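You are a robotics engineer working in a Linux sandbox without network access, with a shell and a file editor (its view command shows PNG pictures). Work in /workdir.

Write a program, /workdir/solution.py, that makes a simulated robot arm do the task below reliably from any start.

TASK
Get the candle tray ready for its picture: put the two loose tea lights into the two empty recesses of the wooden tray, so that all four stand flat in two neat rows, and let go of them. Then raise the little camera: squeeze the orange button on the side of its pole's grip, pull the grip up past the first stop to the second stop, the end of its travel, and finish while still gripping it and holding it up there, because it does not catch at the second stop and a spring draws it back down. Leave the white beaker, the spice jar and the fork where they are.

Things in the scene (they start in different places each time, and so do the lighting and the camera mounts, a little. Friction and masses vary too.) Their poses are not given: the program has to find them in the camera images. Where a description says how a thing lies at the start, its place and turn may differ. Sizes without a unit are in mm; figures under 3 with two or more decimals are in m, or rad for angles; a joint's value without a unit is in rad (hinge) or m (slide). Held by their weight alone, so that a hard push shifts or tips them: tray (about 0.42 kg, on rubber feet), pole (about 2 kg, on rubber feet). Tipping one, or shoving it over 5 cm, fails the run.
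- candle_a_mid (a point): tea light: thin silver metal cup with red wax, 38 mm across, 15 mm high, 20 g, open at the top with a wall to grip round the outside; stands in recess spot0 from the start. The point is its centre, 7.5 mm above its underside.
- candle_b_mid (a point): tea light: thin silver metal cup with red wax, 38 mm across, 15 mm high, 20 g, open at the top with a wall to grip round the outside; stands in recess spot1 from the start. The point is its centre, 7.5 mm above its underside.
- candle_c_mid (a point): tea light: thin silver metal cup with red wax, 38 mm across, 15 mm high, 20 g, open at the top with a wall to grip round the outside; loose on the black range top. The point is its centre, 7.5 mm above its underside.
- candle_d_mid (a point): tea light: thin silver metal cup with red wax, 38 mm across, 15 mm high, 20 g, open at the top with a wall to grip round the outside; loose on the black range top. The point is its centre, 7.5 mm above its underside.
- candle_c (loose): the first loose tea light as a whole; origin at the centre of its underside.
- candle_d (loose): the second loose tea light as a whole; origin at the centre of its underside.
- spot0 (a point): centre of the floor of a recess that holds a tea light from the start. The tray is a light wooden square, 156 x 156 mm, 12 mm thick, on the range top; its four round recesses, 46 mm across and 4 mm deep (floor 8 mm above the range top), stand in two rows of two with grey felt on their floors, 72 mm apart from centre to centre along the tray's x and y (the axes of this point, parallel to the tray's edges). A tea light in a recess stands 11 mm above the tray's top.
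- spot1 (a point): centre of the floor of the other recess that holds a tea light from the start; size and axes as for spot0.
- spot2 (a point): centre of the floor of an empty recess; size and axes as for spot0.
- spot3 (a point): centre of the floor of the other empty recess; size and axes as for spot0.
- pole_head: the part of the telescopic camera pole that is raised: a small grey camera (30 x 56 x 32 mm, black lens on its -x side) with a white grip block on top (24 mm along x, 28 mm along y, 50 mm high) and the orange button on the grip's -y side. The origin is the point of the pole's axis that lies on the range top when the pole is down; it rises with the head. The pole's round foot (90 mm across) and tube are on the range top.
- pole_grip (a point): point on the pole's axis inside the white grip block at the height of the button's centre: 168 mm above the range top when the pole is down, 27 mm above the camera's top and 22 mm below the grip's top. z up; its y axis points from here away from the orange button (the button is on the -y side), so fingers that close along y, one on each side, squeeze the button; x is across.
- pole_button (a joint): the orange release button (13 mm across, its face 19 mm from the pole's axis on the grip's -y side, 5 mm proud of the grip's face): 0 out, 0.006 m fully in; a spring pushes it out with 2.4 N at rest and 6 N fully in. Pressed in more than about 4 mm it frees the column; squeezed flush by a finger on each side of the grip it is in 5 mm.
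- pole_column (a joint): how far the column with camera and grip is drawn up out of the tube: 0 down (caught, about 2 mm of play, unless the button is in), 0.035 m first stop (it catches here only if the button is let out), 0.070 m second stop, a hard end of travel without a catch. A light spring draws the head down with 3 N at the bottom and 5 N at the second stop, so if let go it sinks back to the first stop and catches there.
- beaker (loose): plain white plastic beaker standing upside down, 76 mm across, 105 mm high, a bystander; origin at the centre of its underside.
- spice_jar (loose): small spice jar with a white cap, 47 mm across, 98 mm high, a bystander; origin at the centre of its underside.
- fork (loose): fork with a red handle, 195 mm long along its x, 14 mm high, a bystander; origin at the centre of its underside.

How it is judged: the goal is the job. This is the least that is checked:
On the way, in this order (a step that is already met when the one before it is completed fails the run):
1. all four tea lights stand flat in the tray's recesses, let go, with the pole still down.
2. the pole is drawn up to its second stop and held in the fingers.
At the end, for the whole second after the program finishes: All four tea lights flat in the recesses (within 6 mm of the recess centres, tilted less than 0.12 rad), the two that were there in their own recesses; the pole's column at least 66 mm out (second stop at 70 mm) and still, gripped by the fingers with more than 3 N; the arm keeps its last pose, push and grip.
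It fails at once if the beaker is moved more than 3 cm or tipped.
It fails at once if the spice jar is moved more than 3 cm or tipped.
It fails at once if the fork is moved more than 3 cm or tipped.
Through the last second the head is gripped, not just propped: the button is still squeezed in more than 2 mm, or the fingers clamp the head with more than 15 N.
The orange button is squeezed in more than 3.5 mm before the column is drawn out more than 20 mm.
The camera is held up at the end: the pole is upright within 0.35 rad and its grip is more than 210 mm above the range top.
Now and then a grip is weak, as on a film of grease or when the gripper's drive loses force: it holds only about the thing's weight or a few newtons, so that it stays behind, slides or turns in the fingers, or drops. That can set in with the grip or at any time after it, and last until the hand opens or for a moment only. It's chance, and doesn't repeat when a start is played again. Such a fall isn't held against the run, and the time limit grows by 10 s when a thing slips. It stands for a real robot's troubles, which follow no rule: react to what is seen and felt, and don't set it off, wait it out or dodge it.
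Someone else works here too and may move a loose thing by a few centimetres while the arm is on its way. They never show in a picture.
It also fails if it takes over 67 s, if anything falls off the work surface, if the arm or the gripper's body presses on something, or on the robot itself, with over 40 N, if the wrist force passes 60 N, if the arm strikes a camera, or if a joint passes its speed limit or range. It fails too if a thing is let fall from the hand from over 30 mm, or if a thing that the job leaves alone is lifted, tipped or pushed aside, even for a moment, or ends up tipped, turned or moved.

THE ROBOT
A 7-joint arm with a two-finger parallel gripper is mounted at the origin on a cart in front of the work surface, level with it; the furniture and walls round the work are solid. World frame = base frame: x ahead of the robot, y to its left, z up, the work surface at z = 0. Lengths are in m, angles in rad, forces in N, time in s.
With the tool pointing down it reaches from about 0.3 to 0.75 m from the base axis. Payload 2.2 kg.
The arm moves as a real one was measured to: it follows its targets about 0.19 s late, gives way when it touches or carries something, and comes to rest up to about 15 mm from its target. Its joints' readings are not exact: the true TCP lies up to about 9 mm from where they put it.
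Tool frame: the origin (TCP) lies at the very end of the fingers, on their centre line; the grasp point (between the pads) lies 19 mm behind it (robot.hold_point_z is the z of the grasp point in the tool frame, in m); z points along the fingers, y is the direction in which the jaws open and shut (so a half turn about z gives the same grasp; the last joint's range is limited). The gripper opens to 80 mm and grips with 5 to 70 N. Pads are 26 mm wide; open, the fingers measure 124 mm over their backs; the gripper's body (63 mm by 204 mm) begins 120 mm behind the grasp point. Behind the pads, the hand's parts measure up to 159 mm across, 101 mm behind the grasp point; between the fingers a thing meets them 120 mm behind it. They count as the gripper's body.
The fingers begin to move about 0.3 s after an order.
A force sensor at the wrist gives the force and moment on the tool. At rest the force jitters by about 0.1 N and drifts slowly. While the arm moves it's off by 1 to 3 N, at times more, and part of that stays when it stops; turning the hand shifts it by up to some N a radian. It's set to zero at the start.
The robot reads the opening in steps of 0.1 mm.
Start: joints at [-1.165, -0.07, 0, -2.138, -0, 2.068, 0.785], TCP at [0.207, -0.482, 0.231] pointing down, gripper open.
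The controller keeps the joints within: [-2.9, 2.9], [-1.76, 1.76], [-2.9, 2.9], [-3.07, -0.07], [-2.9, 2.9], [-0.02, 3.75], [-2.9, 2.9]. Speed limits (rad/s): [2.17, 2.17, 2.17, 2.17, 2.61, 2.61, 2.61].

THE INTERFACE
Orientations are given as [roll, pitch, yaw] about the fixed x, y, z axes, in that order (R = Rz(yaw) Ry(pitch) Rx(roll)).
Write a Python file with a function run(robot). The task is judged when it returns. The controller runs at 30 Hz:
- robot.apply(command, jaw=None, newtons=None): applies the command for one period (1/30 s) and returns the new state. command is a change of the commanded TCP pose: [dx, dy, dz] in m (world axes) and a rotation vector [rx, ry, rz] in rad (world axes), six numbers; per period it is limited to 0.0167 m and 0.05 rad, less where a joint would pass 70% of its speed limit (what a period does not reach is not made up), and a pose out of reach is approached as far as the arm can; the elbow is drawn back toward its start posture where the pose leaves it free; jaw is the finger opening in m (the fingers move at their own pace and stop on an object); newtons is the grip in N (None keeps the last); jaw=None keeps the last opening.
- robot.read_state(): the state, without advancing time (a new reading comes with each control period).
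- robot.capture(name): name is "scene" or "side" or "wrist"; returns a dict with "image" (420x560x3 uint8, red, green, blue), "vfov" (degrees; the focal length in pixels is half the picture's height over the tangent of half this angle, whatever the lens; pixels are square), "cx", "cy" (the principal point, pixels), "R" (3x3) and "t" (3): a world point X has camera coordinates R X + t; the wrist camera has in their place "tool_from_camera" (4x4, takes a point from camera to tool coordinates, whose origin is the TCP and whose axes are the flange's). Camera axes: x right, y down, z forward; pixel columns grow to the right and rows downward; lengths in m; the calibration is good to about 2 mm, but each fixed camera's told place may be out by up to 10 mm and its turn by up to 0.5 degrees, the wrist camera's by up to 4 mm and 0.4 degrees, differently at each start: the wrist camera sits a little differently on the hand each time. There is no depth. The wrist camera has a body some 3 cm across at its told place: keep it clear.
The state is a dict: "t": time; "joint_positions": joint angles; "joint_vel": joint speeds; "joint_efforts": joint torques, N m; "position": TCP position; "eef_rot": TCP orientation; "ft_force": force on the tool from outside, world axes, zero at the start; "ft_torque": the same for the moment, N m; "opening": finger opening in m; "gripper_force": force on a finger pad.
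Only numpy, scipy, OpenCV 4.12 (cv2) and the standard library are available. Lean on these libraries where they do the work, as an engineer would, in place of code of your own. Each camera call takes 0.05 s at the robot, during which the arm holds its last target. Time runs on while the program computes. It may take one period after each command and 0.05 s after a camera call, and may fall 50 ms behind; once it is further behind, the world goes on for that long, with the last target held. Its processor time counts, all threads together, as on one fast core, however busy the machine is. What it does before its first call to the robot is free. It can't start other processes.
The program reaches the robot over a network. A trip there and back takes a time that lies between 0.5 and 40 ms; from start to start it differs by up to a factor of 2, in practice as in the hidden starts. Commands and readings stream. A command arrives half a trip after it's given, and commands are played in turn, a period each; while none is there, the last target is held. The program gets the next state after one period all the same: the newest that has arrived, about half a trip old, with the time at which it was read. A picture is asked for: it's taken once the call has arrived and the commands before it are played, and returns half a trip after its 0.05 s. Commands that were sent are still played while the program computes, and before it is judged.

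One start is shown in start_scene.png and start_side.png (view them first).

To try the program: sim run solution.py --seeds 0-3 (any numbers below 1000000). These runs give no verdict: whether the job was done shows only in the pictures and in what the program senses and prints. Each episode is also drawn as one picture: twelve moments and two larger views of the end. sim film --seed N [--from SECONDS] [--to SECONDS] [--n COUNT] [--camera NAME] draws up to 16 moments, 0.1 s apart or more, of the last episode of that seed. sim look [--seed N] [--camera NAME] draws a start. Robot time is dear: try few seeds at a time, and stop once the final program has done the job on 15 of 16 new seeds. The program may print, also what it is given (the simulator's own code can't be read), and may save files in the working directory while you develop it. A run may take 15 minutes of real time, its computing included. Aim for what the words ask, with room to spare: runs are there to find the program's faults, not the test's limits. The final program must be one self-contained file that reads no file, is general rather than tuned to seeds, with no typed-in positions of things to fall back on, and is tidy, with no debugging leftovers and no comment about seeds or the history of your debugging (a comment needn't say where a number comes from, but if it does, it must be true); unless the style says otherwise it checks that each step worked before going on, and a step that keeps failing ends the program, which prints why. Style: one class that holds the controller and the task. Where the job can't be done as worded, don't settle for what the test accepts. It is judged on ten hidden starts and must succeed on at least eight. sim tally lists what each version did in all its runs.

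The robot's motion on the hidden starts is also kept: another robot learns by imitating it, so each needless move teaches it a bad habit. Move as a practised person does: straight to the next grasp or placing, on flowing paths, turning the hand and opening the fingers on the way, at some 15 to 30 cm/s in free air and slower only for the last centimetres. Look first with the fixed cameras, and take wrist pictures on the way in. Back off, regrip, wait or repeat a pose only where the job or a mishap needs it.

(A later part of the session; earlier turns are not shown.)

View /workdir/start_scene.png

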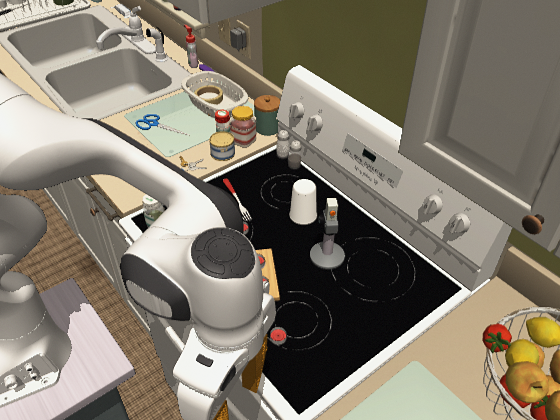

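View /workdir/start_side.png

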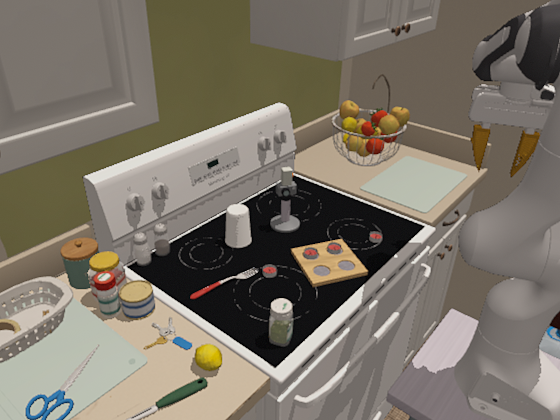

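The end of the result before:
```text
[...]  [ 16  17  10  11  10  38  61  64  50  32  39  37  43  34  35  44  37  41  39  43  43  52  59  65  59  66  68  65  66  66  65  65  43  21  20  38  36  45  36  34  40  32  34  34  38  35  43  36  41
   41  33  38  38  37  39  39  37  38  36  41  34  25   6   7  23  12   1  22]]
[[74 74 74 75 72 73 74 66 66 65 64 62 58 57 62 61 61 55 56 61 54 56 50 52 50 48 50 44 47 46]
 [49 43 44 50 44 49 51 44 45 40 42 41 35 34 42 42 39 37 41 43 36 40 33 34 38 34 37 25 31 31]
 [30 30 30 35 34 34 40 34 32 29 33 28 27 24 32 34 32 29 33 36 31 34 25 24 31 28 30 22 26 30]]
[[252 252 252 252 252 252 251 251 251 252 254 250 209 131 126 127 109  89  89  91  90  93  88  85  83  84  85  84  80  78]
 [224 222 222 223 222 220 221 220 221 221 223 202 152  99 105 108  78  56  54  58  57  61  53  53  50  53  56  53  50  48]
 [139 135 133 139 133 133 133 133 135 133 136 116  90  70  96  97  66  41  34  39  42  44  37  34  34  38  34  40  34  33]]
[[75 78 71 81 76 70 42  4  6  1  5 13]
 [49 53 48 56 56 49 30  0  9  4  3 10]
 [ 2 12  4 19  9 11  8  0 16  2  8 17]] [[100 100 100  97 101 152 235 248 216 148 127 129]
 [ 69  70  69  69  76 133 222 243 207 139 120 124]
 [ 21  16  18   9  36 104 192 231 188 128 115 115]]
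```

```bash
cd /workdir; cat > solution.py <<'E'
"""Put the two loose tea lights into the tray, then raise the camera pole and hold it up.

The fixed cameras give a rough map of the range top. On the way in to each grasp or
placing, wrist pictures refine the goal in the frame of the arm's own readings, so that
the errors of those readings cancel. A pose is [x, y, z, yaw]; the tool points down.
Lengths are in m, angles in rad, forces in N.
"""
from types import SimpleNamespace

import cv2
import numpy as np
from scipy.interpolate import BSpline
from scipy.spatial.transform import Rotation

# Arm and hand
DT = 1 / 30
LAG = 0.22                  # from giving a command to reading it back as reached
PICTURE_AGE = 0.05          # a picture is this much older than the reading after it
CRUISE, ACCEL, TURN_RATE = 0.28, 0.7, 1.2
TURN_RANGE = (-1.8, 2.6)    # hand yaw less arm azimuth that the last joint allows, with room
REACH = (0.33, 0.75)
PAD_HALF = 0.013
JAW_OPEN, JAW_RELEASE = 0.060, 0.052
LOOK_AT = (0.20, 0.13, 0.085, 0.055, 0.032)     # distances from the goal for wrist pictures
ATTEMPTS = 4

# Tea lights and tray
CANDLE_R, CANDLE_H = 0.019, 0.015
WAX_R, WAX_Z = 0.0183, 0.0075
CANDLE_GRASP_Z = 0.005      # fingertips above the underside, so that they clear the tray
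CANDLE_GRIP = 15.0
TRAY_HALF, TRAY_TOP, RECESS_FLOOR, FELT_R = 0.078, 0.012, 0.008, 0.021
RECESSES = 0.036 * np.array([[1, 1, 0], [-1, 1, 0], [-1, -1, 0], [1, -1, 0]]) + [0, 0, RECESS_FLOOR]
SEATED_WITHIN = 0.005

# Pole
FOOT_R, CAMERA_TOP, BUTTON_Z, GRIP_TOP = 0.045, 0.141, 0.168, 0.190
GRIP_WIDTH = 0.028
FIRST_STOP, SECOND_STOP = 0.035, 0.070
POLE_GRASP_Z = 0.151        # fingertips: pads over the button and clear of the camera
POLE_GRIP, HOLD_FORCE = 40.0, 9.0

# What each thing takes up, as upright cylinders: x, y, radius, top
SOLIDS = {
    "candle": [(0, 0, CANDLE_R, CANDLE_H)],
    "tray": [(x, y, 0.022, TRAY_TOP) for x in np.linspace(-0.06, 0.06, 5) for y in np.linspace(-0.06, 0.06, 5)],
    "pole": [(0, 0, FOOT_R, 0.012), (0, 0, 0.034, CAMERA_TOP), (0, 0, 0.021, GRIP_TOP)],
    "beaker": [(0, 0, 0.038, 0.105)],
    "jar": [(0, 0, 0.024, 0.098)],
    "fork": [(x, 0, 0.013, 0.014) for x in np.linspace(-0.09, 0.09, 13)],
}

LINEAR_LIGHT = ((np.arange(256) / 255) ** 2.2).astype(np.float32)
# Colour features. Those named "... edge" work in linear light, where blur does not shift an edge.
FEATURES = {
    "wax": lambda r, g, b: np.clip(4 * (r - g - abs(g - b)) / (r + g + 30) - 0.4, 0, 1),
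    "wood": lambda r, g, b: np.clip(10 * (g - b) / (g + b + 60) - 0.6, 0, 1),
    "white": lambda r, g, b: np.clip((np.minimum(g, b) - 110) / 50, 0, 1),
    "orange": lambda r, g, b: np.clip((np.minimum(r - g, 2 * (g - b)) - 40) / 40, 0, 1),
    "finger": lambda r, g, b: (r - b) / (r + b + 10),
    "grey": lambda r, g, b: (r + g + b) / 3,
    "wax edge": lambda r, g, b: r - 2 * g + b,
    "wood edge": lambda r, g, b: g - b,
    "finger edge": lambda r, g, b: -b,
}


class CandleTrayTask:
    """The arm's controller, its vision and the task."""

    def __init__(self, robot):
        self.robot = robot
        self.state = robot.read_state()
        self.readings = [self.state]
        self.jaw, self.grip = 0.080, CANDLE_GRIP
        self.sent_position = np.array(self.state["position"], float)
        self.sent_rotation = Rotation.from_euler("xyz", self.state["eef_rot"])
        self.ref = np.r_[self.sent_position, self.state["eef_rot"][2]]
        self.history = [np.r_[self.state["t"], self.ref, np.zeros(6)]]
        self.bias = np.zeros(6)         # added to the reference to cancel sag and friction
        self.miss = np.zeros(6)         # where the arm should be by now, less where it is
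        self.camera_shift = np.zeros(3)
        self.things = []
        self.tray = self.pole = self.range_top = None
        self.seated = {}                # recess number -> the tea light in it
        self.pole_lift = 0.0

    # ------------------------------------------------------------------ task

    def run(self):
        try:
            self.survey()
            self.fill_tray()
            self.raise_pole()
            print("Done: four tea lights in the tray, camera held at the second stop.")
        except RuntimeError as reason:
            print("Stopped:", reason)

    def fill_tray(self):
        failures = 0
        while len(self.seated) < len(RECESSES):
            if not self.loose_candles():
                self.find_lost_candles()
            candle, recess = self.next_job()
            trouble = self.pick(candle) or self.place(candle, recess)
            if trouble:
                print("Trying again:", trouble)
                failures += 1
                if failures > ATTEMPTS:
                    raise RuntimeError(f"the tea lights keep failing; last time {trouble}")

    def loose_candles(self):
        return [t for t in self.things if t.kind == "candle" and not any(t is s for s in self.seated.values())]

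    def recess_position(self, recess):
        return self.placed(self.tray.pose, RECESSES)[recess]

    def next_job(self):
        """The tea light and recess that begin the shortest round through the rest of the job."""
        def shortest(here, candles, recesses):
            if not candles or not recesses:
                return np.linalg.norm(here - self.pole.pose[:2]), None
            rounds = []
            for candle in candles:
                for recess in recesses:
                    spot = self.recess_position(recess)[:2]
                    rest, _ = shortest(spot, [c for c in candles if c is not candle], recesses - {recess})
                    legs = np.linalg.norm([candle.pose[:2] - here, candle.pose[:2] - spot], axis=1)
                    rounds.append((legs.sum() + rest, (candle, recess)))
            return min(rounds, key=lambda r: r[0])
        return shortest(self.ref[:2], self.loose_candles(), set(range(len(RECESSES))) - set(self.seated))[1]

    def pick(self, candle):
        """Grasp a tea light. Returns what went wrong, or None."""
        def grasp_pose(yaw):
            position = candle.pose[:3] + [0, 0, CANDLE_GRASP_Z]
            return np.r_[position, self.clearest_yaw(position, yaw, JAW_OPEN, [candle])]

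        def look(view, goal):
            if not self.tray.seen:
                self.track_tray(view)
            if not self.pole.seen:
                self.track_pole(view)
            if not self.track_candle(view, candle):
                return None
            if np.linalg.norm(candle.pose[:2] - goal[:2]) > 0.008:
                return grasp_pose(goal[3])
            return np.r_[candle.pose[:3] + [0, 0, CANDLE_GRASP_Z], goal[3]]

        trouble = self.approach(grasp_pose(self.ref[3]), look, JAW_OPEN, above=0.13, guard=0.03, tolerance=0.003)
        if not trouble:
            width = self.close_hand(CANDLE_GRIP)
            if abs(width - 2 * CANDLE_R) < 0.003:
                return None
            trouble = f"the fingers closed to {width * 1000:.0f} mm"
            self.open_hand(JAW_OPEN)
        self.forget(candle)
        return f"no grasp of the tea light: {trouble}"

    def place(self, candle, recess):
        """Carry the held tea light to a recess and let go. Returns what went wrong, or None."""
        self.forget(candle)
        hang = np.array([0, 0, CANDLE_GRASP_Z])     # its underside in the tool frame

        def release_position(yaw):
            return self.recess_position(recess) - self.downward(yaw).apply(hang)

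        def look(view, goal):
            held = self.held_candle(view, hang)
            if held is not None:
                hang[:] = held
            return np.r_[release_position(goal[3]), goal[3]] if self.track_tray(view) else None

        def holding():
            return self.state["opening"] > 2 * CANDLE_R - 0.005

        yaw = self.clearest_yaw(release_position(0), self.ref[3], JAW_RELEASE, [self.tray])
        trouble = self.approach(np.r_[release_position(yaw), yaw], look, self.jaw, above=0.09,
                                guard=0.015, tolerance=0.0015, holding=holding, touch_ends=0.012)
        if trouble:
            if holding():
                raise RuntimeError(f"cannot set the tea light down: {trouble}")
            self.jaw = JAW_OPEN
            return trouble
        self.open_hand(JAW_RELEASE)
        candle.pose[:3] = self.recess_position(recess)
        view = self.wrist_view()
        self.track_tray(view)
        if not self.track_candle(view, candle):
            return "the tea light is not where it was let go"
        self.things.append(candle)
        offset = np.linalg.norm((candle.pose[:3] - self.recess_position(recess))[:2])
        if offset > SEATED_WITHIN:
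            return f"the tea light stands {offset * 1000:.0f} mm off its recess"
        self.seated[recess] = candle
        return None

    def forget(self, thing):
        self.things = [t for t in self.things if t is not thing]

    def find_lost_candles(self):
        """Look for tea lights that are not on the map: first from here, then with the hand raised."""
        for height in (0.0, 0.12, 0.24):
            if height:
                self.move_straight(np.r_[self.ref[:2], max(height, self.ref[2]), self.ref[3]])
            self.pause(0.3)
            for name in ("wrist", "side", "scene"):
                self.add_candles(self.wrist_view() if name == "wrist" else self.fixed_view(name))
                if self.loose_candles() or len(self.seated) == len(RECESSES):
                    return
        raise RuntimeError("no camera shows another upright tea light")

    def raise_pole(self):
        for _ in range(ATTEMPTS):
            trouble = self.grasp_pole() or self.pull_pole()
            if not trouble:
                return
            print("Trying again:", trouble)
            self.open_hand(JAW_OPEN)
        raise RuntimeError(f"the pole keeps failing; last time {trouble}")

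    def grasp_pole(self):
        """Squeeze the grip's button flush. Returns what went wrong, or None."""
        def grasp_pose(yaw):
            position = self.pole.pose[:3] + [0, 0, POLE_GRASP_Z + self.pole_lift]
            turns = self.reachable_yaws(position, self.pole.pose[3] + np.pi * np.arange(-3, 4))
            return np.r_[position, turns[np.argmin(abs(turns - yaw))]]

        def look(view, goal):
            return grasp_pose(goal[3]) if self.track_pole(view) else None

        trouble = self.approach(grasp_pose(self.ref[3]), look, JAW_OPEN, above=0.11, guard=0.055,
                                tolerance=0.002, straight=0.05)
        if trouble:
            return f"no grasp of the pole: {trouble}"
        width = self.close_hand(POLE_GRIP)
        if abs(width - GRIP_WIDTH) > 0.0012:
            return f"the button is not flush: the fingers closed to {width * 1000:.1f} mm"
        return None

    def pull_pole(self):
        """Draw the head up against the second stop. Returns what went wrong, or None."""
        start = np.array(self.state["position"])
        travel = SECOND_STOP - self.pole_lift
        rest = self.force(8)
        ref, speed, steady = self.ref.copy(), 0.0, 0
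        for _ in range(int(5 / DT)):
            force = self.force(3) - rest
            left = travel - (self.state["position"][2] - start[2])
            if abs(self.state["opening"] - GRIP_WIDTH) > 0.002 or left < -0.008:
                return "the grip slid in the fingers"
            at_stop = left < 0.003 and -force[2] > HOLD_FORCE - 1.5
            steady = steady + 1 if at_stop else 0
            if steady > 12:
                return None
            ahead = travel - (ref[2] - start[2])
            speed = min(speed + ACCEL * DT, max(min(0.10, 5 * ahead), 0.002 * (HOLD_FORCE + force[2])))
            ref[2] += speed * DT
            self.tick(ref, adapt=(1, 1, 0, 1, 1, 1) if left < 0.008 else 1)
        return "the column did not come up to the second stop"

    # ------------------------------------------------------------------ controller

    @staticmethod
    def downward(yaw):
        return Rotation.from_euler("xyz", [np.pi, 0, yaw])

    def tick(self, ref, adapt=1):
        """Command one period, and learn the arm's standing error from how it followed."""
        self.ref = np.array(ref, float)
        position = self.ref[:3] + self.bias[:3]
        rotation = Rotation.from_rotvec(self.bias[3:]) * self.downward(self.ref[3])
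        step = np.r_[position - self.sent_position, (rotation * self.sent_rotation.inv()).as_rotvec()]
        step /= max(1, np.linalg.norm(step[:3]) / 0.016, np.linalg.norm(step[3:]) / 0.048)
        self.sent_position = self.sent_position + step[:3]
        self.sent_rotation = Rotation.from_rotvec(step[3:]) * self.sent_rotation
        self.state = self.robot.apply(step, jaw=self.jaw, newtons=self.grip)
        self.readings = self.readings[-30:] + [self.state]
        self.history = self.history[-30:] + [np.r_[self.state["t"], self.ref, self.bias]]

        history = np.array(self.history)
        due = self.interpolate(self.state["t"] - LAG, history[:, 0], history[:, 1:])
        reached = Rotation.from_euler("xyz", self.state["eef_rot"])
        self.miss = np.r_[due[:3] - self.state["position"], (self.downward(due[3]) * reached.inv()).as_rotvec()]
        pace = abs(self.ref - due[:4]) / LAG
        sideways, turning = np.hypot(*pace[:2]), pace[3]
        calm = 1 / (1 + np.r_[sideways / 0.10, sideways / 0.10, np.linalg.norm(pace[:3]) / 0.07,
                              sideways / 0.2, sideways / 0.2, turning / 0.2] ** 2)
        self.bias += 0.16 * calm * adapt * (self.miss + due[4:] - self.bias)
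        limit = np.repeat([0.025, 0.06], 3)
        self.bias = np.clip(self.bias, -limit, limit)

    @staticmethod
    def interpolate(x, xs, rows):
        return np.array([np.interp(x, xs, column) for column in rows.T]).T

    def force(self, periods):
        return np.mean([s["ft_force"] for s in self.readings[-periods:]], axis=0)

    def pause(self, seconds):
        for _ in range(round(seconds / DT)):
            self.tick(self.ref)

    def close_hand(self, newtons):
        """Close until the fingers stand still on something; returns the opening."""
        start = self.state["opening"]
        self.jaw, self.grip = 0.0, newtons
        for n in range(int(2 / DT)):
            self.tick(self.ref, adapt=n < 12)
            widths = [s["opening"] for s in self.readings[-4:]]
            if widths[-1] < start - 0.003 and np.ptp(widths) < 0.0004:
                break
        return self.state["opening"]

    def open_hand(self, width):
        self.jaw = width
        for _ in range(int(1.5 / DT)):
            self.tick(self.ref, adapt=0)
            if self.state["opening"] > width - 0.006:
                return
        raise RuntimeError("the fingers do not open")

    def move_straight(self, goal):
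        start = self.ref
        periods = int(max(0.3, 1.5 * np.linalg.norm((goal - start)[:3]) / 0.2) / DT)
        for u in np.arange(1, periods + 1) / periods:
            self.tick(start + (goal - start) * u * u * (3 - 2 * u))

    def approach(self, goal, look, jaw, above, guard, tolerance, straight=0.03, holding=None, touch_ends=0.003):
        """Flow along an arc that ends straight down on the goal. Returns what went wrong, or None.

        look(view, goal) gives a better goal from a wrist picture, or None if the thing is not in it.
        The hand stays `guard` above the goal until it has seen the thing and is within `tolerance`
        of it sideways. A touch within `touch_ends` of the goal counts as arrival.
        """
        arc, path, speed_limit = self.plan_path(goal, jaw, above, straight)
        looks = list(LOOK_AT)
        shift, shift_speed = np.zeros(4), np.zeros(4)
        along = speed = waited = 0.0
        sighted, rest = False, None
        while waited < 3.0:
            if holding and not holding():
                return "the tea light slipped out of the fingers"
            left = arc[-1] - along
            offset = self.state["position"] - goal[:3]
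            distance = np.linalg.norm(offset)
            if along > 0.02:
                self.jaw = jaw
            due = looks and distance < looks[0] and along > arc[-1] / 3
            if due or (not sighted and waited > 0 and round(waited / DT) % 12 == 6):
                looks = [d for d in looks if d < distance]
                better = look(self.wrist_view(), goal)
                sighted = better is not None or (sighted and distance < 0.045)
                goal = goal if better is None else better

            shift_speed += DT * (49 * (goal - path[-1] - shift) - 14 * shift_speed)
            shift_speed[3] = np.clip(shift_speed[3], -TURN_RATE, TURN_RATE)
            shift += DT * shift_speed
            lacking = goal - path[-1] - shift
            error = np.linalg.norm(lacking[:2] + self.miss[:2]) + 0.04 * abs(lacking[3])
            stay_above = guard * np.clip(error / tolerance - 1, 0, 1) if sighted else guard + 0.015
            allowed = np.sqrt(2 * 0.3 * max(left - stay_above, 0))
            speed = min(speed + ACCEL * DT, np.interp(along, arc, speed_limit), allowed)
            along = min(along + speed * DT, arc[-1])
            waited += DT if speed < 0.005 else 0
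            self.tick(self.interpolate(along, arc, path) + shift)

            if rest is None and offset[2] < guard + 0.01 and left < straight + 0.02:
                rest = self.force(5)
            if rest is not None and (self.force(2) - rest)[2] > 4.0:
                self.tick(np.r_[self.ref[:2], self.state["position"][2], self.ref[3]], adapt=0)
                return None if offset[2] < touch_ends else "the hand met something on the way down"
            if sighted and left < 0.0005 and offset[2] < 0.002:
                return None
        return "the hand does not settle on its goal" if sighted else "the wrist camera does not show it"

    # ------------------------------------------------------------------ planning

    @staticmethod
    def placed(poses, points):
        """Points given in a thing's frame, in the world: (..., 4) and (n, 3) give (..., n, 3)."""
        x, y, z, yaw = np.moveaxis(np.asarray(poses), -1, 0)[..., None]
        c, s = np.cos(yaw), np.sin(yaw)
        u, v, w = np.asarray(points).T
        return np.stack([x + c * u - s * v, y + s * u + c * v, z + w], axis=-1)

    def obstacles(self, ignored=()):
        rows = []
        for thing in self.things:
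            if not any(thing is other for other in ignored):
                solids = np.array(SOLIDS[thing.kind])
                rows.append(np.c_[self.placed(thing.pose, solids[:, [0, 1, 3]]), solids[:, 2]])
        return np.vstack(rows)

    @staticmethod
    def clearance(poses, jaw, obstacles):
        """Least gap between the hand at each pose and the cylinders (x, y, top, radius)."""
        # Boxes that hold the hand: middle and half size along x, half size along y, height above the tips
        boxes = [(0, PAD_HALF, jaw / 2 + 0.015, 0), (0, PAD_HALF, jaw / 2 + 0.026, 0.02),
                 (0, 0.016, jaw / 2 + 0.040, 0.055), (0, 0.032, 0.102, 0.135),
                 (0.025, 0.025, 0.02, 0.09), (0.065, 0.035, 0.04, 0.16)]    # the camera's view and body
        dx, dy, dz = np.moveaxis(obstacles[:, :3] - poses[..., None, :3], -1, 0)
        c, s = np.cos(poses[..., 3:]), np.sin(poses[..., 3:])
        u, v = c * dx + s * dy, abs(c * dy - s * dx)
        least = np.inf
        for middle, half_x, half_y, height in boxes:
            beside = np.hypot(np.maximum(abs(u - middle) - half_x, 0), np.maximum(v - half_y, 0)) - obstacles[:, 3]
            least = np.minimum(least, np.maximum(beside, height - dz).min(axis=-1))
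        return least

    @staticmethod
    def reachable_yaws(position, yaws):
        turn = yaws - np.arctan2(position[1], position[0])
        return yaws[(turn > TURN_RANGE[0]) & (turn < TURN_RANGE[1])]

    def clearest_yaw(self, position, yaw, jaw, ignored):
        """The hand's turn at a position that keeps clear of the neighbours without needless turning."""
        yaws = self.reachable_yaws(position, yaw + np.radians(np.arange(-180, 181, 5)))
        poses = np.c_[np.tile(position, (len(yaws), 1)), yaws]
        gaps = self.clearance(poses, jaw, self.obstacles(ignored))
        return yaws[np.argmin(6 * np.exp(-gaps / 0.012) + 0.5 * abs(yaws - yaw))]

    def plan_path(self, goal, jaw, above, straight):
        """The shortest arc that clears the tall things: lengths along it, poses and speed limits."""
        start = self.ref
        across = goal[:2] - start[:2]
        span = np.linalg.norm(across)
        if span < 0.008 and abs(goal[3] - start[3]) < 0.15:
            path = np.linspace(start, goal, 40)
        else:
            rise = 0.015 if start[2] < 0.06 else 0.0
            first, last = start[:3] + [0, 0, rise], goal[:3] + [0, 0, straight]
            aside = np.array([-across[1], across[0], 0]) / max(span, 0.15)
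            controls = []
            for up in (0, 0.04, 0.09, 0.15, 0.22):
                for down in (0, 0.05, 0.11, 0.17):
                    for detour in (0, -0.07, 0.07, -0.15, 0.15):
                        out = np.r_[start[:2], max(first[2], 0.08) + up]
                        into = np.r_[goal[:2], goal[2] + above + down]
                        controls.append([first, out, (out + into) / 2 + detour * aside, into, last])
            basis = BSpline.design_matrix(np.linspace(0, 1, 61), [0, 0, 0, 0, 0.5, 1, 1, 1, 1], 3).toarray()
            curves = basis @ np.array(controls)
            lengths = np.cumsum(np.linalg.norm(np.diff(curves, axis=1, prepend=curves[:, :1]), axis=2), axis=1)
            share = np.clip(lengths / lengths[:, -1:] / 0.85, 0, 1)
            poses = np.dstack([curves, start[3] + (goal[3] - start[3]) * share ** 2 * (3 - 2 * share)])
            tall = self.obstacles()
            tall = tall[tall[:, 2] > 0.06]
            gaps = self.clearance(poses[:, ::2], JAW_OPEN, tall)
            # Near its ends the path cannot be clearer than they are
            from_end = np.linalg.norm(curves[:, ::2, None, :2] - [start[:2], goal[:2]], axis=3)
            wanted = np.minimum(0.035, (gaps[:, None, [0, -1]] + 0.7 * from_end).min(axis=2))
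            radius = np.linalg.norm(curves[..., :2], axis=2)
            cost = (lengths[:, -1] + 15 * np.maximum(wanted - gaps, 0).max(axis=1)
                    + 10 * abs(radius - np.clip(radius, *REACH)).max(axis=1))
            best = poses[np.argmin(cost)]
            path = np.vstack([np.linspace(start, best[0], 4)[:-1], best, np.linspace(best[-1], goal, 16)[1:]])

        steps = np.linalg.norm(np.diff(path[:, :3], axis=0), axis=1) + 1e-7
        arc = np.r_[0, np.cumsum(steps)]
        heading = np.diff(path, axis=0) / steps[:, None]
        bend = np.linalg.norm(np.diff(heading[:, :3], axis=0), axis=1) / np.maximum(steps[1:], 0.002)
        limit = np.minimum(CRUISE, 0.03 + 1.6 * (arc[-1] - arc))
        limit[1:] = np.minimum(limit[1:], TURN_RATE / (abs(heading[:, 3]) + 1e-6))
        limit[1:-1] = np.minimum(limit[1:-1], np.maximum(0.1, np.sqrt(1.2 / (bend + 1e-6))))
        for i in range(len(steps) - 1, -1, -1):
            limit[i] = min(limit[i], np.sqrt(limit[i + 1] ** 2 + 2 * ACCEL * steps[i]))
        return arc, path, limit

    # ------------------------------------------------------------------ pictures

    @staticmethod
    def make_view(picture, rotation, centre):
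        """A picture with its camera: `rotation` takes camera axes to the world's."""
        focal = picture["image"].shape[0] / 2 / np.tan(np.radians(picture["vfov"]) / 2)
        lens = np.array([[focal, 0, picture["cx"]], [0, focal, picture["cy"]], [0, 0, 1]])
        return SimpleNamespace(image=picture["image"], matrix=lens @ rotation.T, centre=centre,
                               hidden=None, tool=None, features={})

    def fixed_view(self, name):
        picture = self.robot.capture(name)
        rotation = np.array(picture["R"]).T
        return self.make_view(picture, rotation, -rotation @ picture["t"])

    def wrist_view(self):
        """A wrist picture, placed where the arm was when it was taken, with the fingers blanked out."""
        picture = self.robot.capture("wrist")
        self.state = self.robot.read_state()
        self.readings.append(self.state)
        states = self.readings[-6:]
        rows = [np.r_[s["position"], s["opening"], Rotation.from_euler("xyz", s["eef_rot"]).as_matrix().ravel()]
                for s in states]
        then = self.interpolate(self.state["t"] - PICTURE_AGE, [s["t"] for s in states], np.array(rows))
        position, half, rotation = then[:3], then[3] / 2, then[4:].reshape(3, 3)
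        mount = np.array(picture["tool_from_camera"])
        view = self.make_view(picture, rotation @ mount[:3, :3],
                              position + rotation @ (mount[:3, 3] + self.camera_shift))
        view.tool = (position, rotation)
        hidden = np.zeros(view.image.shape[:2], np.uint8)
        outline = [(0, 0), (0.003, 0), (0.017, -0.025), (0.040, -0.075), (0.040, -0.13), (0, -0.13)]
        for side in (-1, 1):
            corners = np.array([(x, side * (half + y), z) for y, z in outline for x in (-PAD_HALF, PAD_HALF)])
            pixels = self.project(view, position + corners @ rotation.T)
            cv2.fillConvexPoly(hidden, cv2.convexHull(np.round(pixels).astype(np.int32)), 1)
        view.hidden = cv2.dilate(hidden, np.ones((5, 5))) > 0
        return view

    @staticmethod
    def project(view, points):
        pixels = (points - view.centre) @ view.matrix.T
        return pixels[..., :2] / np.maximum(pixels[..., 2:], 1e-3)

    @staticmethod
    def on_plane(view, pixels, z):
        rays = np.c_[pixels, np.ones(len(pixels))] @ np.linalg.inv(view.matrix).T
        return view.centre + rays * (z - view.centre[2]) / rays[:, 2:]

    def feature(self, view, name):
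        """A named feature of every pixel; NaN where a finger hides the scene."""
        if name not in view.features:
            image = cv2.LUT(view.image, LINEAR_LIGHT) if name.endswith("edge") else view.image.astype(np.float32)
            if name == "lit":       # brighter than the range top round about
                grey = cv2.blur(FEATURES["grey"](*cv2.split(image)), (2, 2))
                values = np.clip((cv2.morphologyEx(grey, cv2.MORPH_TOPHAT, np.ones((61, 61))) - 15) / 25, 0, 1)
            elif name == "outline":
                grey = FEATURES["grey"](*cv2.split(image))
                slope = cv2.magnitude(cv2.Sobel(grey, -1, 1, 0), cv2.Sobel(grey, -1, 0, 1))
                values = cv2.GaussianBlur(np.clip((slope - 30) / 120, 0, 1), (0, 0), 1.2)
            else:
                values = FEATURES[name](*cv2.split(image))
            if view.hidden is not None:
                values[view.hidden] = np.nan
            view.features[name] = values
        return view.features[name]

    def sample(self, view, name, pixels):
        return cv2.remap(self.feature(view, name), pixels.astype(np.float32), None, cv2.INTER_LINEAR,
                         borderMode=cv2.BORDER_CONSTANT, borderValue=np.nan)

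    @staticmethod
    def ring(radius, z, count=12, spread=np.pi):
        """Points on a level circle, `spread` to each side of its +x."""
        angles = spread * (2 * (np.arange(count) + 0.5) / count - 1)
        return np.c_[radius * np.cos(angles), radius * np.sin(angles), np.full(count, z)]

    @staticmethod
    def rectangle(half_x, half_y, z, count):
        """Points along the sides of a level rectangle, and the outward normals there."""
        normals = np.repeat([[1, 0, 0], [0, 1, 0], [-1, 0, 0], [0, -1, 0]], count, axis=0)
        along = np.tile(np.linspace(-0.8, 0.8, count), 4)[:, None] * np.cross([0, 0, 1], normals)
        return (normals + along) * [half_x, half_y, 0] + [0, 0, z], normals

    @staticmethod
    def grid(centre, radius, step, yaws):
        offsets = np.arange(-radius, radius + step / 2, step)
        axes = np.meshgrid(centre[0] + offsets, centre[1] + offsets, centre[2], yaws)
        return np.stack(axes, axis=-1).reshape(-1, 4)

    def best_match(self, view, poses, template):
        """The pose that best fits a template of (feature, weight, points) terms, and its score."""
        scores = np.zeros(len(poses))
        for name, weight, points in template:
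            for i in range(0, len(poses), 20000):
                values = self.sample(view, name, self.project(view, self.placed(poses[i:i + 20000], points)))
                shown = np.isfinite(values).sum(axis=1)
                scores[i:i + 20000] += weight * np.nansum(values, axis=1) / np.maximum(shown, 0.6 * len(points))
        return poses[np.argmax(scores)], scores.max()

    def fit_edges(self, view, pose, edges, stages, turns=True, signed=True):
        """Refine a pose until the model's level edges lie on the picture's.

        edges(camera) gives points and outward normals for a camera at that place in the thing's
        frame; each stage names a feature that falls outward and how many pixels to search.
        Returns the pose, the share of the points that fit, and the pose's standard errors.
        """
        pose = np.array(pose, float)
        free = 4 if turns else 3
        nudges = 1e-4 * np.eye(4)[:free]
        prior = np.diag(1 / np.array([0.02, 0.02, 0.01, 0.3])[:free] ** 2)
        for name, reach in stages:
            camera = self.placed([0, 0, 0, -pose[3]], [view.centre - pose[:3]])[0]
            points, normals = edges(camera)
            pixels, ahead, outside = (self.project(view, self.placed(pose, points + 1e-4 * d))
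                                      for d in (0, np.cross([0, 0, 1], normals), normals))
            across = (ahead - pixels)[:, ::-1] * [1, -1]
            across *= (np.sign(np.sum(across * (outside - pixels), axis=1)) / np.linalg.norm(across, axis=1))[:, None]
            offsets = np.arange(-reach - 1, reach + 1.1, 0.5)
            profiles = self.sample(view, name, pixels[:, None] + offsets[:, None] * across[:, None])
            fall = profiles[:, :-4] - profiles[:, 4:]
            fall = np.nan_to_num(fall if signed else abs(fall))
            peak = np.argmax(fall * (1 - 0.5 * (offsets[2:-2] / reach) ** 2), axis=1).clip(1, fall.shape[1] - 2)
            before, top, after = (fall[np.arange(len(peak)), peak + k] for k in (-1, 0, 1))
            found = offsets[2 + peak] + np.clip(0.25 * (after - before) / np.maximum(2 * top - before - after, 1e-6), -1, 1)
            middle = len(offsets) // 2
            shown = np.isfinite(profiles[:, middle - 4:middle + 5]).all(axis=1)
            usable = shown & (top > {"grey": 10, "wax": 0.15, "wood": 0.15, "finger": 0.08}.get(name, 0.008))
            slopes = np.sum((self.project(view, self.placed(pose + nudges, points)) - pixels) * across, axis=2).T / 1e-4
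            change = np.zeros(free)
            for scale in (reach, reach / 2, reach / 4, reach / 4):
                weights = usable / (1 + ((found - slopes @ change) / scale) ** 2) ** 2 / 0.4 ** 2
                information = slopes.T @ (slopes * weights[:, None]) + prior
                change = np.linalg.solve(information, slopes.T @ (weights * found))
            pose[:free] += change
        fitting = usable & (abs(found - slopes @ change) < 1.0)
        share = fitting.sum() / max(shown.sum(), 0.4 * len(points))
        return pose, share, np.sqrt(np.diag(np.linalg.inv(information)))

    # ------------------------------------------------------------------ first look

    def survey(self):
        """Map the range top from the fixed cameras and find where the wrist camera really sits."""
        side, scene = self.fixed_view("side"), self.fixed_view("scene")
        self.calibrate_wrist_camera()
        dark = cv2.morphologyEx((self.feature(side, "grey") < 105).astype(np.uint8), cv2.MORPH_OPEN, np.ones((5, 5)))
        floor = self.grid([0, 0, 0], 0.9, 0.006, [0])
        floor = floor[(floor[:, 0] > 0) & (abs(np.linalg.norm(floor[:, :2], axis=1) - 0.58) < 0.32)]
        pixels = np.round(self.project(side, floor[:, :3])).astype(int)
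        inside = (pixels >= 0).all(axis=1) & (pixels < dark.shape[::-1]).all(axis=1)
        floor, labels = floor[inside], cv2.connectedComponents(dark)[1][pixels[inside, 1], pixels[inside, 0]]
        if not labels.any():
            raise RuntimeError("the side camera does not show the black range top")
        black = floor[labels == np.bincount(labels[labels > 0]).argmax(), :2]
        self.range_top = cv2.convexHull(black.astype(np.float32))
        places = np.array([p for p in floor if self.on_range_top(p, 0.015)])
        places[:, 3] = np.arctan2(*(side.centre[:2] - places[:, :2]).T[::-1])

        wooden = places[self.sample(side, "wood", self.project(side, places[None, :, :3]))[0] > 0.5]
        if not len(wooden):
            raise RuntimeError("the side camera does not show the tray")
        pose, _ = self.match_tray(side, np.median(wooden, axis=0), 0.04, np.radians(np.arange(0, 90, 5)))
        pose[:2] = self.fit_edges(side, pose, self.tray_edges, [("wood", 4), ("wood", 2)])[0][:2]
        self.tray = self.add_thing("tray", pose)
        self.add_upright_things(side, places)
        self.add_fork(side, places)
        self.pole.pose[3] = max((self.match_pole_head(view, self.pole.pose, 0.024, np.radians(np.arange(0, 360, 10)))
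                                 for view in (scene, side)), key=lambda match: match[1])[0][3]
        self.add_candles(side)
        if len(self.seated) + len(self.loose_candles()) < len(RECESSES):
            self.add_candles(scene)

    def on_range_top(self, point, margin):
        return cv2.pointPolygonTest(self.range_top, (float(point[0]), float(point[1])), True) > margin

    def add_thing(self, kind, pose):
        self.things.append(SimpleNamespace(kind=kind, pose=np.array(pose, float), seen=False))
        return self.things[-1]

    def calibrate_wrist_camera(self):
        """Shift the camera on the hand so that the fingertips appear where they are."""
        picture = self.robot.capture("wrist")
        mount = np.array(picture["tool_from_camera"])
        view = self.make_view(picture, mount[:3, :3], mount[:3, 3])
        half, u = self.state["opening"] / 2, np.linspace(0, 1, 10)[:, None]
        # Each finger's end, and its back edge as it appears in the plane of the tips
        points = np.vstack([[-0.008, half, 0] + u * [0.016, 0, 0],
                            [PAD_HALF, half, 0] + (0.005 + 0.012 * u) * [-0.39, 0.92, 0]])
        normals = np.repeat([[0, -1, 0], [0.92, 0.39, 0]], len(u), axis=0)
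        both = [np.vstack([a, a * [1, -1, 1]]) for a in (points, normals)]
        stages = [("finger", 10), ("finger", 4), ("finger edge", 2), ("finger edge", 2)]
        pose, share, _ = self.fit_edges(view, np.zeros(4), lambda camera: both, stages, turns=False)
        if share > 0.6 and np.linalg.norm(pose) < 0.009:
            self.camera_shift = -pose[:3]
        else:
            print("The fingertips are not clear in the wrist picture; using the camera's told place.")

    def add_upright_things(self, view, places):
        """Find the beaker, the pole and the jar by their outlines; +x of a place faces the camera."""
        def wall(radius, heights):
            return np.vstack([self.ring(radius, z, 3, 1.3) for z in heights])

        def flanks(half, heights):
            return np.array([(0, side * half, z) for side in (-1, 1) for z in heights])

        foot = np.vstack([self.ring(0.037, 0.006), wall(0.008, (0.04, 0.06, 0.08))])
        body = wall(0.019, (0.008, 0.025, 0.045, 0.065))
        templates = {
            "beaker": [("white", 2, np.vstack([wall(0.032, (0.008, 0.035, 0.065)), self.ring(0.02, 0.105, 6)])),
                       ("lit", -1, np.vstack([self.ring(0.047, 0, 7, 1.6), flanks(0.044, (0.02, 0.04))]))],
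            "pole": [("lit", 2, foot), ("wood", -1, foot), ("lit", -1, self.ring(0.054, 0, 10, 2.0)),
                     ("lit", -1, flanks(0.024, (0.05, 0.065, 0.08)))],
            "jar": [("white", 1, self.ring(0.015, 0.098, 8)), ("lit", 1, body), ("white", -0.5, body),
                    ("lit", -1, np.vstack([self.ring(0.032, 0, 7, 1.6), flanks(0.031, (0.02, 0.04))]))],
        }
        for kind, template in templates.items():
            taken = self.obstacles()
            gaps = np.linalg.norm(places[:, None, :2] - taken[:, :2], axis=2) - taken[:, 3]
            reach = np.linalg.norm(places[:, :2], axis=1) < (0.85 if kind == "beaker" else 0.80)
            pose, score = self.best_match(view, places[reach & (gaps.min(axis=1) > 0.015)], template)
            if score < 0.7:
                raise RuntimeError(f"the side camera does not show the {kind}")
            self.add_thing(kind, self.best_match(view, self.grid(pose, 0.006, 0.002, [pose[3]]), template)[0])
        self.pole = next(t for t in self.things if t.kind == "pole")

    def add_fork(self, view, places):
        """Find the fork: a red handle in line with a bright neck and tines."""
        def line(start, end, y=0.0):
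            return np.c_[np.linspace(start, end, 9), np.full(9, y), np.full(9, 0.007)]

        red = places[self.sample(view, "wax", self.project(view, places[None, :, :3] + [0, 0, 0.007]))[0] > 0.3]
        poses = np.array([(x + 0.06 * np.cos(a), y + 0.06 * np.sin(a), 0, a)
                          for x, y in red[:, :2] for a in np.radians(np.arange(0, 360, 3))]).reshape(-1, 4)
        template = [("wax", 2, line(-0.092, -0.025)), ("lit", 1, line(0, 0.092)), ("wood", -1, line(-0.09, 0.09)),
                    ("wax", -1, np.vstack([line(-0.09, -0.03, 0.014), line(-0.09, -0.03, -0.014), line(-0.12, -0.104)]))]
        if len(poses):
            self.add_thing("fork", self.best_match(view, poses, template)[0])

    def red_discs(self, view):
        """Places of the round red patches on the range top that have the size of a tea light's wax."""
        count, labels, stats, _ = cv2.connectedComponentsWithStats((self.feature(view, "wax") > 0.5).astype(np.uint8))
        level = self.tray.pose[2]
        discs = []
        for label in np.nonzero(stats[1:, 4] >= 12)[0] + 1:
            left, top, width, height, _ = stats[label]
            rows, columns = np.nonzero(labels[top:top + height, left:left + width] == label)
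            points = self.on_plane(view, np.c_[columns + left, rows + top], level + 0.012)[:, :2]
            narrow, wide = 2 * np.sqrt(np.maximum(np.linalg.eigvalsh(np.cov(points.T)), 0))
            if narrow > 0.007 and 0.012 < wide < 0.023 and self.on_range_top(points.mean(axis=0), -0.03):
                discs.append(np.r_[points.mean(axis=0), level, 0])
        return discs

    def add_candles(self, view):
        """Put the tea lights that a picture shows, and the map lacks, on the map."""
        for pose in self.red_discs(view):
            gaps = [np.linalg.norm(pose[:2] - t.pose[:2]) for t in self.things if t.kind == "candle"]
            if min(gaps, default=1) < 0.028:
                continue
            candle = self.add_thing("candle", pose)
            gaps = np.linalg.norm(self.placed(self.tray.pose, RECESSES)[:, :2] - pose[:2], axis=1)
            if gaps.min() < 0.022 and not self.tray.seen:
                self.seated[int(gaps.argmin())] = candle
                candle.pose[:3] = self.recess_position(gaps.argmin())

    # ------------------------------------------------------------------ close looks

    def sighted(self, thing, pose):
        """Take a pose from the wrist camera; the first ones also correct the rest of the map."""
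        if not thing.seen and thing.kind != "candle":
            for other in self.things:
                if not other.seen and other is not thing:
                    other.pose[:3] += pose[:3] - thing.pose[:3]
        thing.pose, thing.seen = pose, True

    def in_view(self, view, point, margin):
        pixel = self.project(view, point)
        return (pixel > margin).all() and (pixel < np.array(view.image.shape[1::-1]) - margin).all()

    def match_tray(self, view, pose, radius, yaws):
        wood = np.vstack([self.rectangle(0.069, 0.069, TRAY_TOP, 4)[0], self.ring(0.04, TRAY_TOP, 4) @ Rotation.from_euler("z", np.pi / 4).as_matrix()])
        holes = np.vstack([self.ring(0.014, 0.004, 4) + centre for centre in RECESSES])
        template = [("wood", 1, wood), ("wood", -0.5, holes), ("wood", -0.5, self.rectangle(0.088, 0.088, 0.006, 4)[0])]
        return self.best_match(view, self.grid(pose, radius, 0.004, yaws), template)

    def tray_edges(self, camera):
        """The tray's outline, which is its lower edge on a side that faces the camera, and the bare felts."""
        points, normals = self.rectangle(TRAY_HALF, TRAY_HALF, TRAY_TOP, 14)
        points[normals @ camera > TRAY_HALF, 2] = 0.001
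        inward = -self.ring(1, 0, 16)
        for recess, centre in enumerate(RECESSES):
            if recess not in self.seated:
                points, normals = np.vstack([points, centre - FELT_R * inward]), np.vstack([normals, inward])
        return points, normals

    def track_tray(self, view):
        pose = self.tray.pose
        if not self.in_view(view, pose[:3], 20):
            return False
        pose, _ = self.match_tray(view, pose, 0.012 if self.tray.seen else 0.036, [pose[3]])
        stages = [("wood", 8), ("wood", 4), ("wood edge", 2), ("wood edge", 2)]
        pose, share, errors = self.fit_edges(view, pose, self.tray_edges, stages)
        if share < 0.5 or errors[:3].max() > 0.001:
            return False
        self.sighted(self.tray, pose)
        for recess, candle in self.seated.items():
            candle.pose[:3], candle.seen = self.recess_position(recess), True
        return True

    def fit_candle(self, view, pose):
        """Fit the wax that shows: its own edge on the far side, the cup's rim on the near side."""
        def edges(camera):
            normals = self.ring(1, 0, 40)
            points = WAX_R * normals
            points[:, 2] = np.where(normals @ camera > 0, CANDLE_H, WAX_Z)
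            return points, normals

        stages = [("wax", 8), ("wax", 4), ("wax edge", 2), ("wax edge", 2)]
        pose, share, errors = self.fit_edges(view, pose, edges, stages, turns=False)
        return pose if share > 0.6 and errors.max() < 0.004 else None

    def track_candle(self, view, candle):
        """Find the tea light near where it was: someone may have moved it."""
        others = [t.pose[:2] for t in self.things if t.kind == "candle" and t is not candle]
        gaps = [(np.linalg.norm(pose[:2] - candle.pose[:2]), pose) for pose in self.red_discs(view)
                if all(np.linalg.norm(pose[:2] - other) > 0.028 for other in others)]
        gap, pose = min(gaps, key=lambda g: g[0], default=(1, None))
        pose = self.fit_candle(view, pose) if gap < 0.09 else None
        if pose is None:
            return False
        self.sighted(candle, pose)
        return True

    def held_candle(self, view, hang):
        """The underside of the tea light between the fingers, in the tool frame, or None."""
        position, rotation = view.tool
        pose = self.fit_candle(view, np.r_[position + rotation @ hang, 0])
        return None if pose is None else rotation.T @ (pose[:3] - position)

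    def match_pole_head(self, view, pose, radius, yaws):
        button = np.array([(x, -0.0165, BUTTON_Z + z) for x in (-0.003, 0.003) for z in (-0.003, 0.004)])
        template = [("outline", 1, self.rectangle(0.012, 0.014, GRIP_TOP, 4)[0]),
                    ("outline", 0.7, self.rectangle(0.015, 0.028, CAMERA_TOP, 4)[0]), ("orange", 0.7, button)]
        return self.best_match(view, self.grid(pose, radius, 0.003, yaws), template)

    def head_edges(self, camera):
        """The top edges of the grip, and those of the little camera that the grip does not hide."""
        grip, grip_normals = self.rectangle(0.0116, 0.0136, GRIP_TOP, 10)
        body, body_normals = self.rectangle(0.0146, 0.0276, CAMERA_TOP, 10)
        rays = (camera - body) / (camera[2] - CAMERA_TOP)
        passing = body + np.linspace(0, GRIP_TOP - CAMERA_TOP, 6)[:, None, None] * rays
        shown = (abs(passing[..., :2]) > [0.014, 0.017]).any(axis=2).all(axis=0)
        return np.vstack([grip, body[shown]]), np.vstack([grip_normals, body_normals[shown]])

    def track_pole(self, view):
        pose = self.pole.pose + [0, 0, self.pole_lift, 0]
        if not self.in_view(view, pose[:3] + [0, 0, GRIP_TOP], 40):
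            return False
        yaws = np.radians(np.arange(-8, 9, 8) if self.pole.seen else np.arange(-48, 49, 8))
        pose, _ = self.match_pole_head(view, pose, 0.012 if self.pole.seen else 0.027, pose[3] + yaws)
        pose, share, errors = self.fit_edges(view, pose, self.head_edges, [("grey", 5), ("grey", 3), ("grey", 2)],
                                             signed=False)
        if share < 0.6 or errors[:3].max() > 0.003:
            return False
        self.sighted(self.pole, pose - [0, 0, self.pole_lift, 0])
        return True


def run(robot):
    CandleTrayTask(robot).run()
E
cat > dev/off.py <<'E'
import sys,pickle,glob,time,cv2,numpy as np
sys.path.insert(0,'/workdir');import solution as S
np.set_printoptions(precision=4,suppress=True,linewidth=200)
class Fake:
    def __init__(s,d): s.d=d
    def read_state(s): return s.d['state']
    def capture(s,n): return s.d[n]
def draw(T,v,k=2):
    im=cv2.resize(v.image[...,::-1],None,fx=k,fy=k,interpolation=cv2.INTER_CUBIC)
    def dots(P,c):
        for p in T.project(v,P): cv2.circle(im,tuple(np.round((p+.5)*k-.5).astype(int).tolist()),1,c,-1)
    for t in T.things:
        if t.kind=='tray': dots(T.placed(t.pose,T.rectangle(.078,.078,.012,8)[0]),(255,0,0))
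        elif t.kind=='fork': dots(T.placed(t.pose,np.array(S.SOLIDS['fork'])[:,[0,1,3]]*[1,1,.5]),(0,255,0))
        elif t.kind=='pole':
            dots(T.placed(t.pose,np.vstack([T.ring(.045,0.005,20),T.rectangle(.015,.028,.141,4)[0],T.rectangle(.012,.014,.19,3)[0]])),(0,255,255));dots(T.placed(t.pose,[(0,-.019,.168)]),(255,0,0))
        else:
            _,_,r,h=S.SOLIDS[t.kind][0];c={'jar':(0,255,0),'beaker':(255,0,255)}.get(t.kind,(255,255,0) if any(t is s for s in T.seated.values()) else (0,255,255))
            dots(T.placed(t.pose,np.vstack([T.ring(r,h),T.ring(r,0)][:1 if t.kind=='candle' else 2])),c)
    return im
if __name__=='__main__':
    tiles=[]
    for f in sorted(glob.glob(sys.argv[1] if len(sys.argv)>1 else 'data/start_*.pkl')):
        d=pickle.load(open(f,'rb'));T=S.CandleTrayTask(Fake(d));t=time.process_time()
        bm=T.best_match;sc=[]
        def spy(*a): r=bm(*a);sc.append(round(r[1],2));return r
        T.best_match=spy
        try: T.survey()
        except RuntimeError as e: print(e)
        print(f,round(time.process_time()-t,2),T.camera_shift*1000,list(T.seated),len(T.loose_candles()),np.degrees(T.pole.pose[3]),np.array(sc))
        tiles.append(draw(T,T.fixed_view('side'))[260:760,260:900])
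    tiles+=[tiles[0]*0]*(-len(tiles)%3)
    for j in range(0,len(tiles),12): cv2.imwrite('pics/survey%d.png'%(j//12),np.vstack([np.hstack(tiles[i:i+3]) for i in range(j,min(j+12,len(tiles)),3)]))
E
OMP_NUM_THREADS=1 python3 dev/off.py
```

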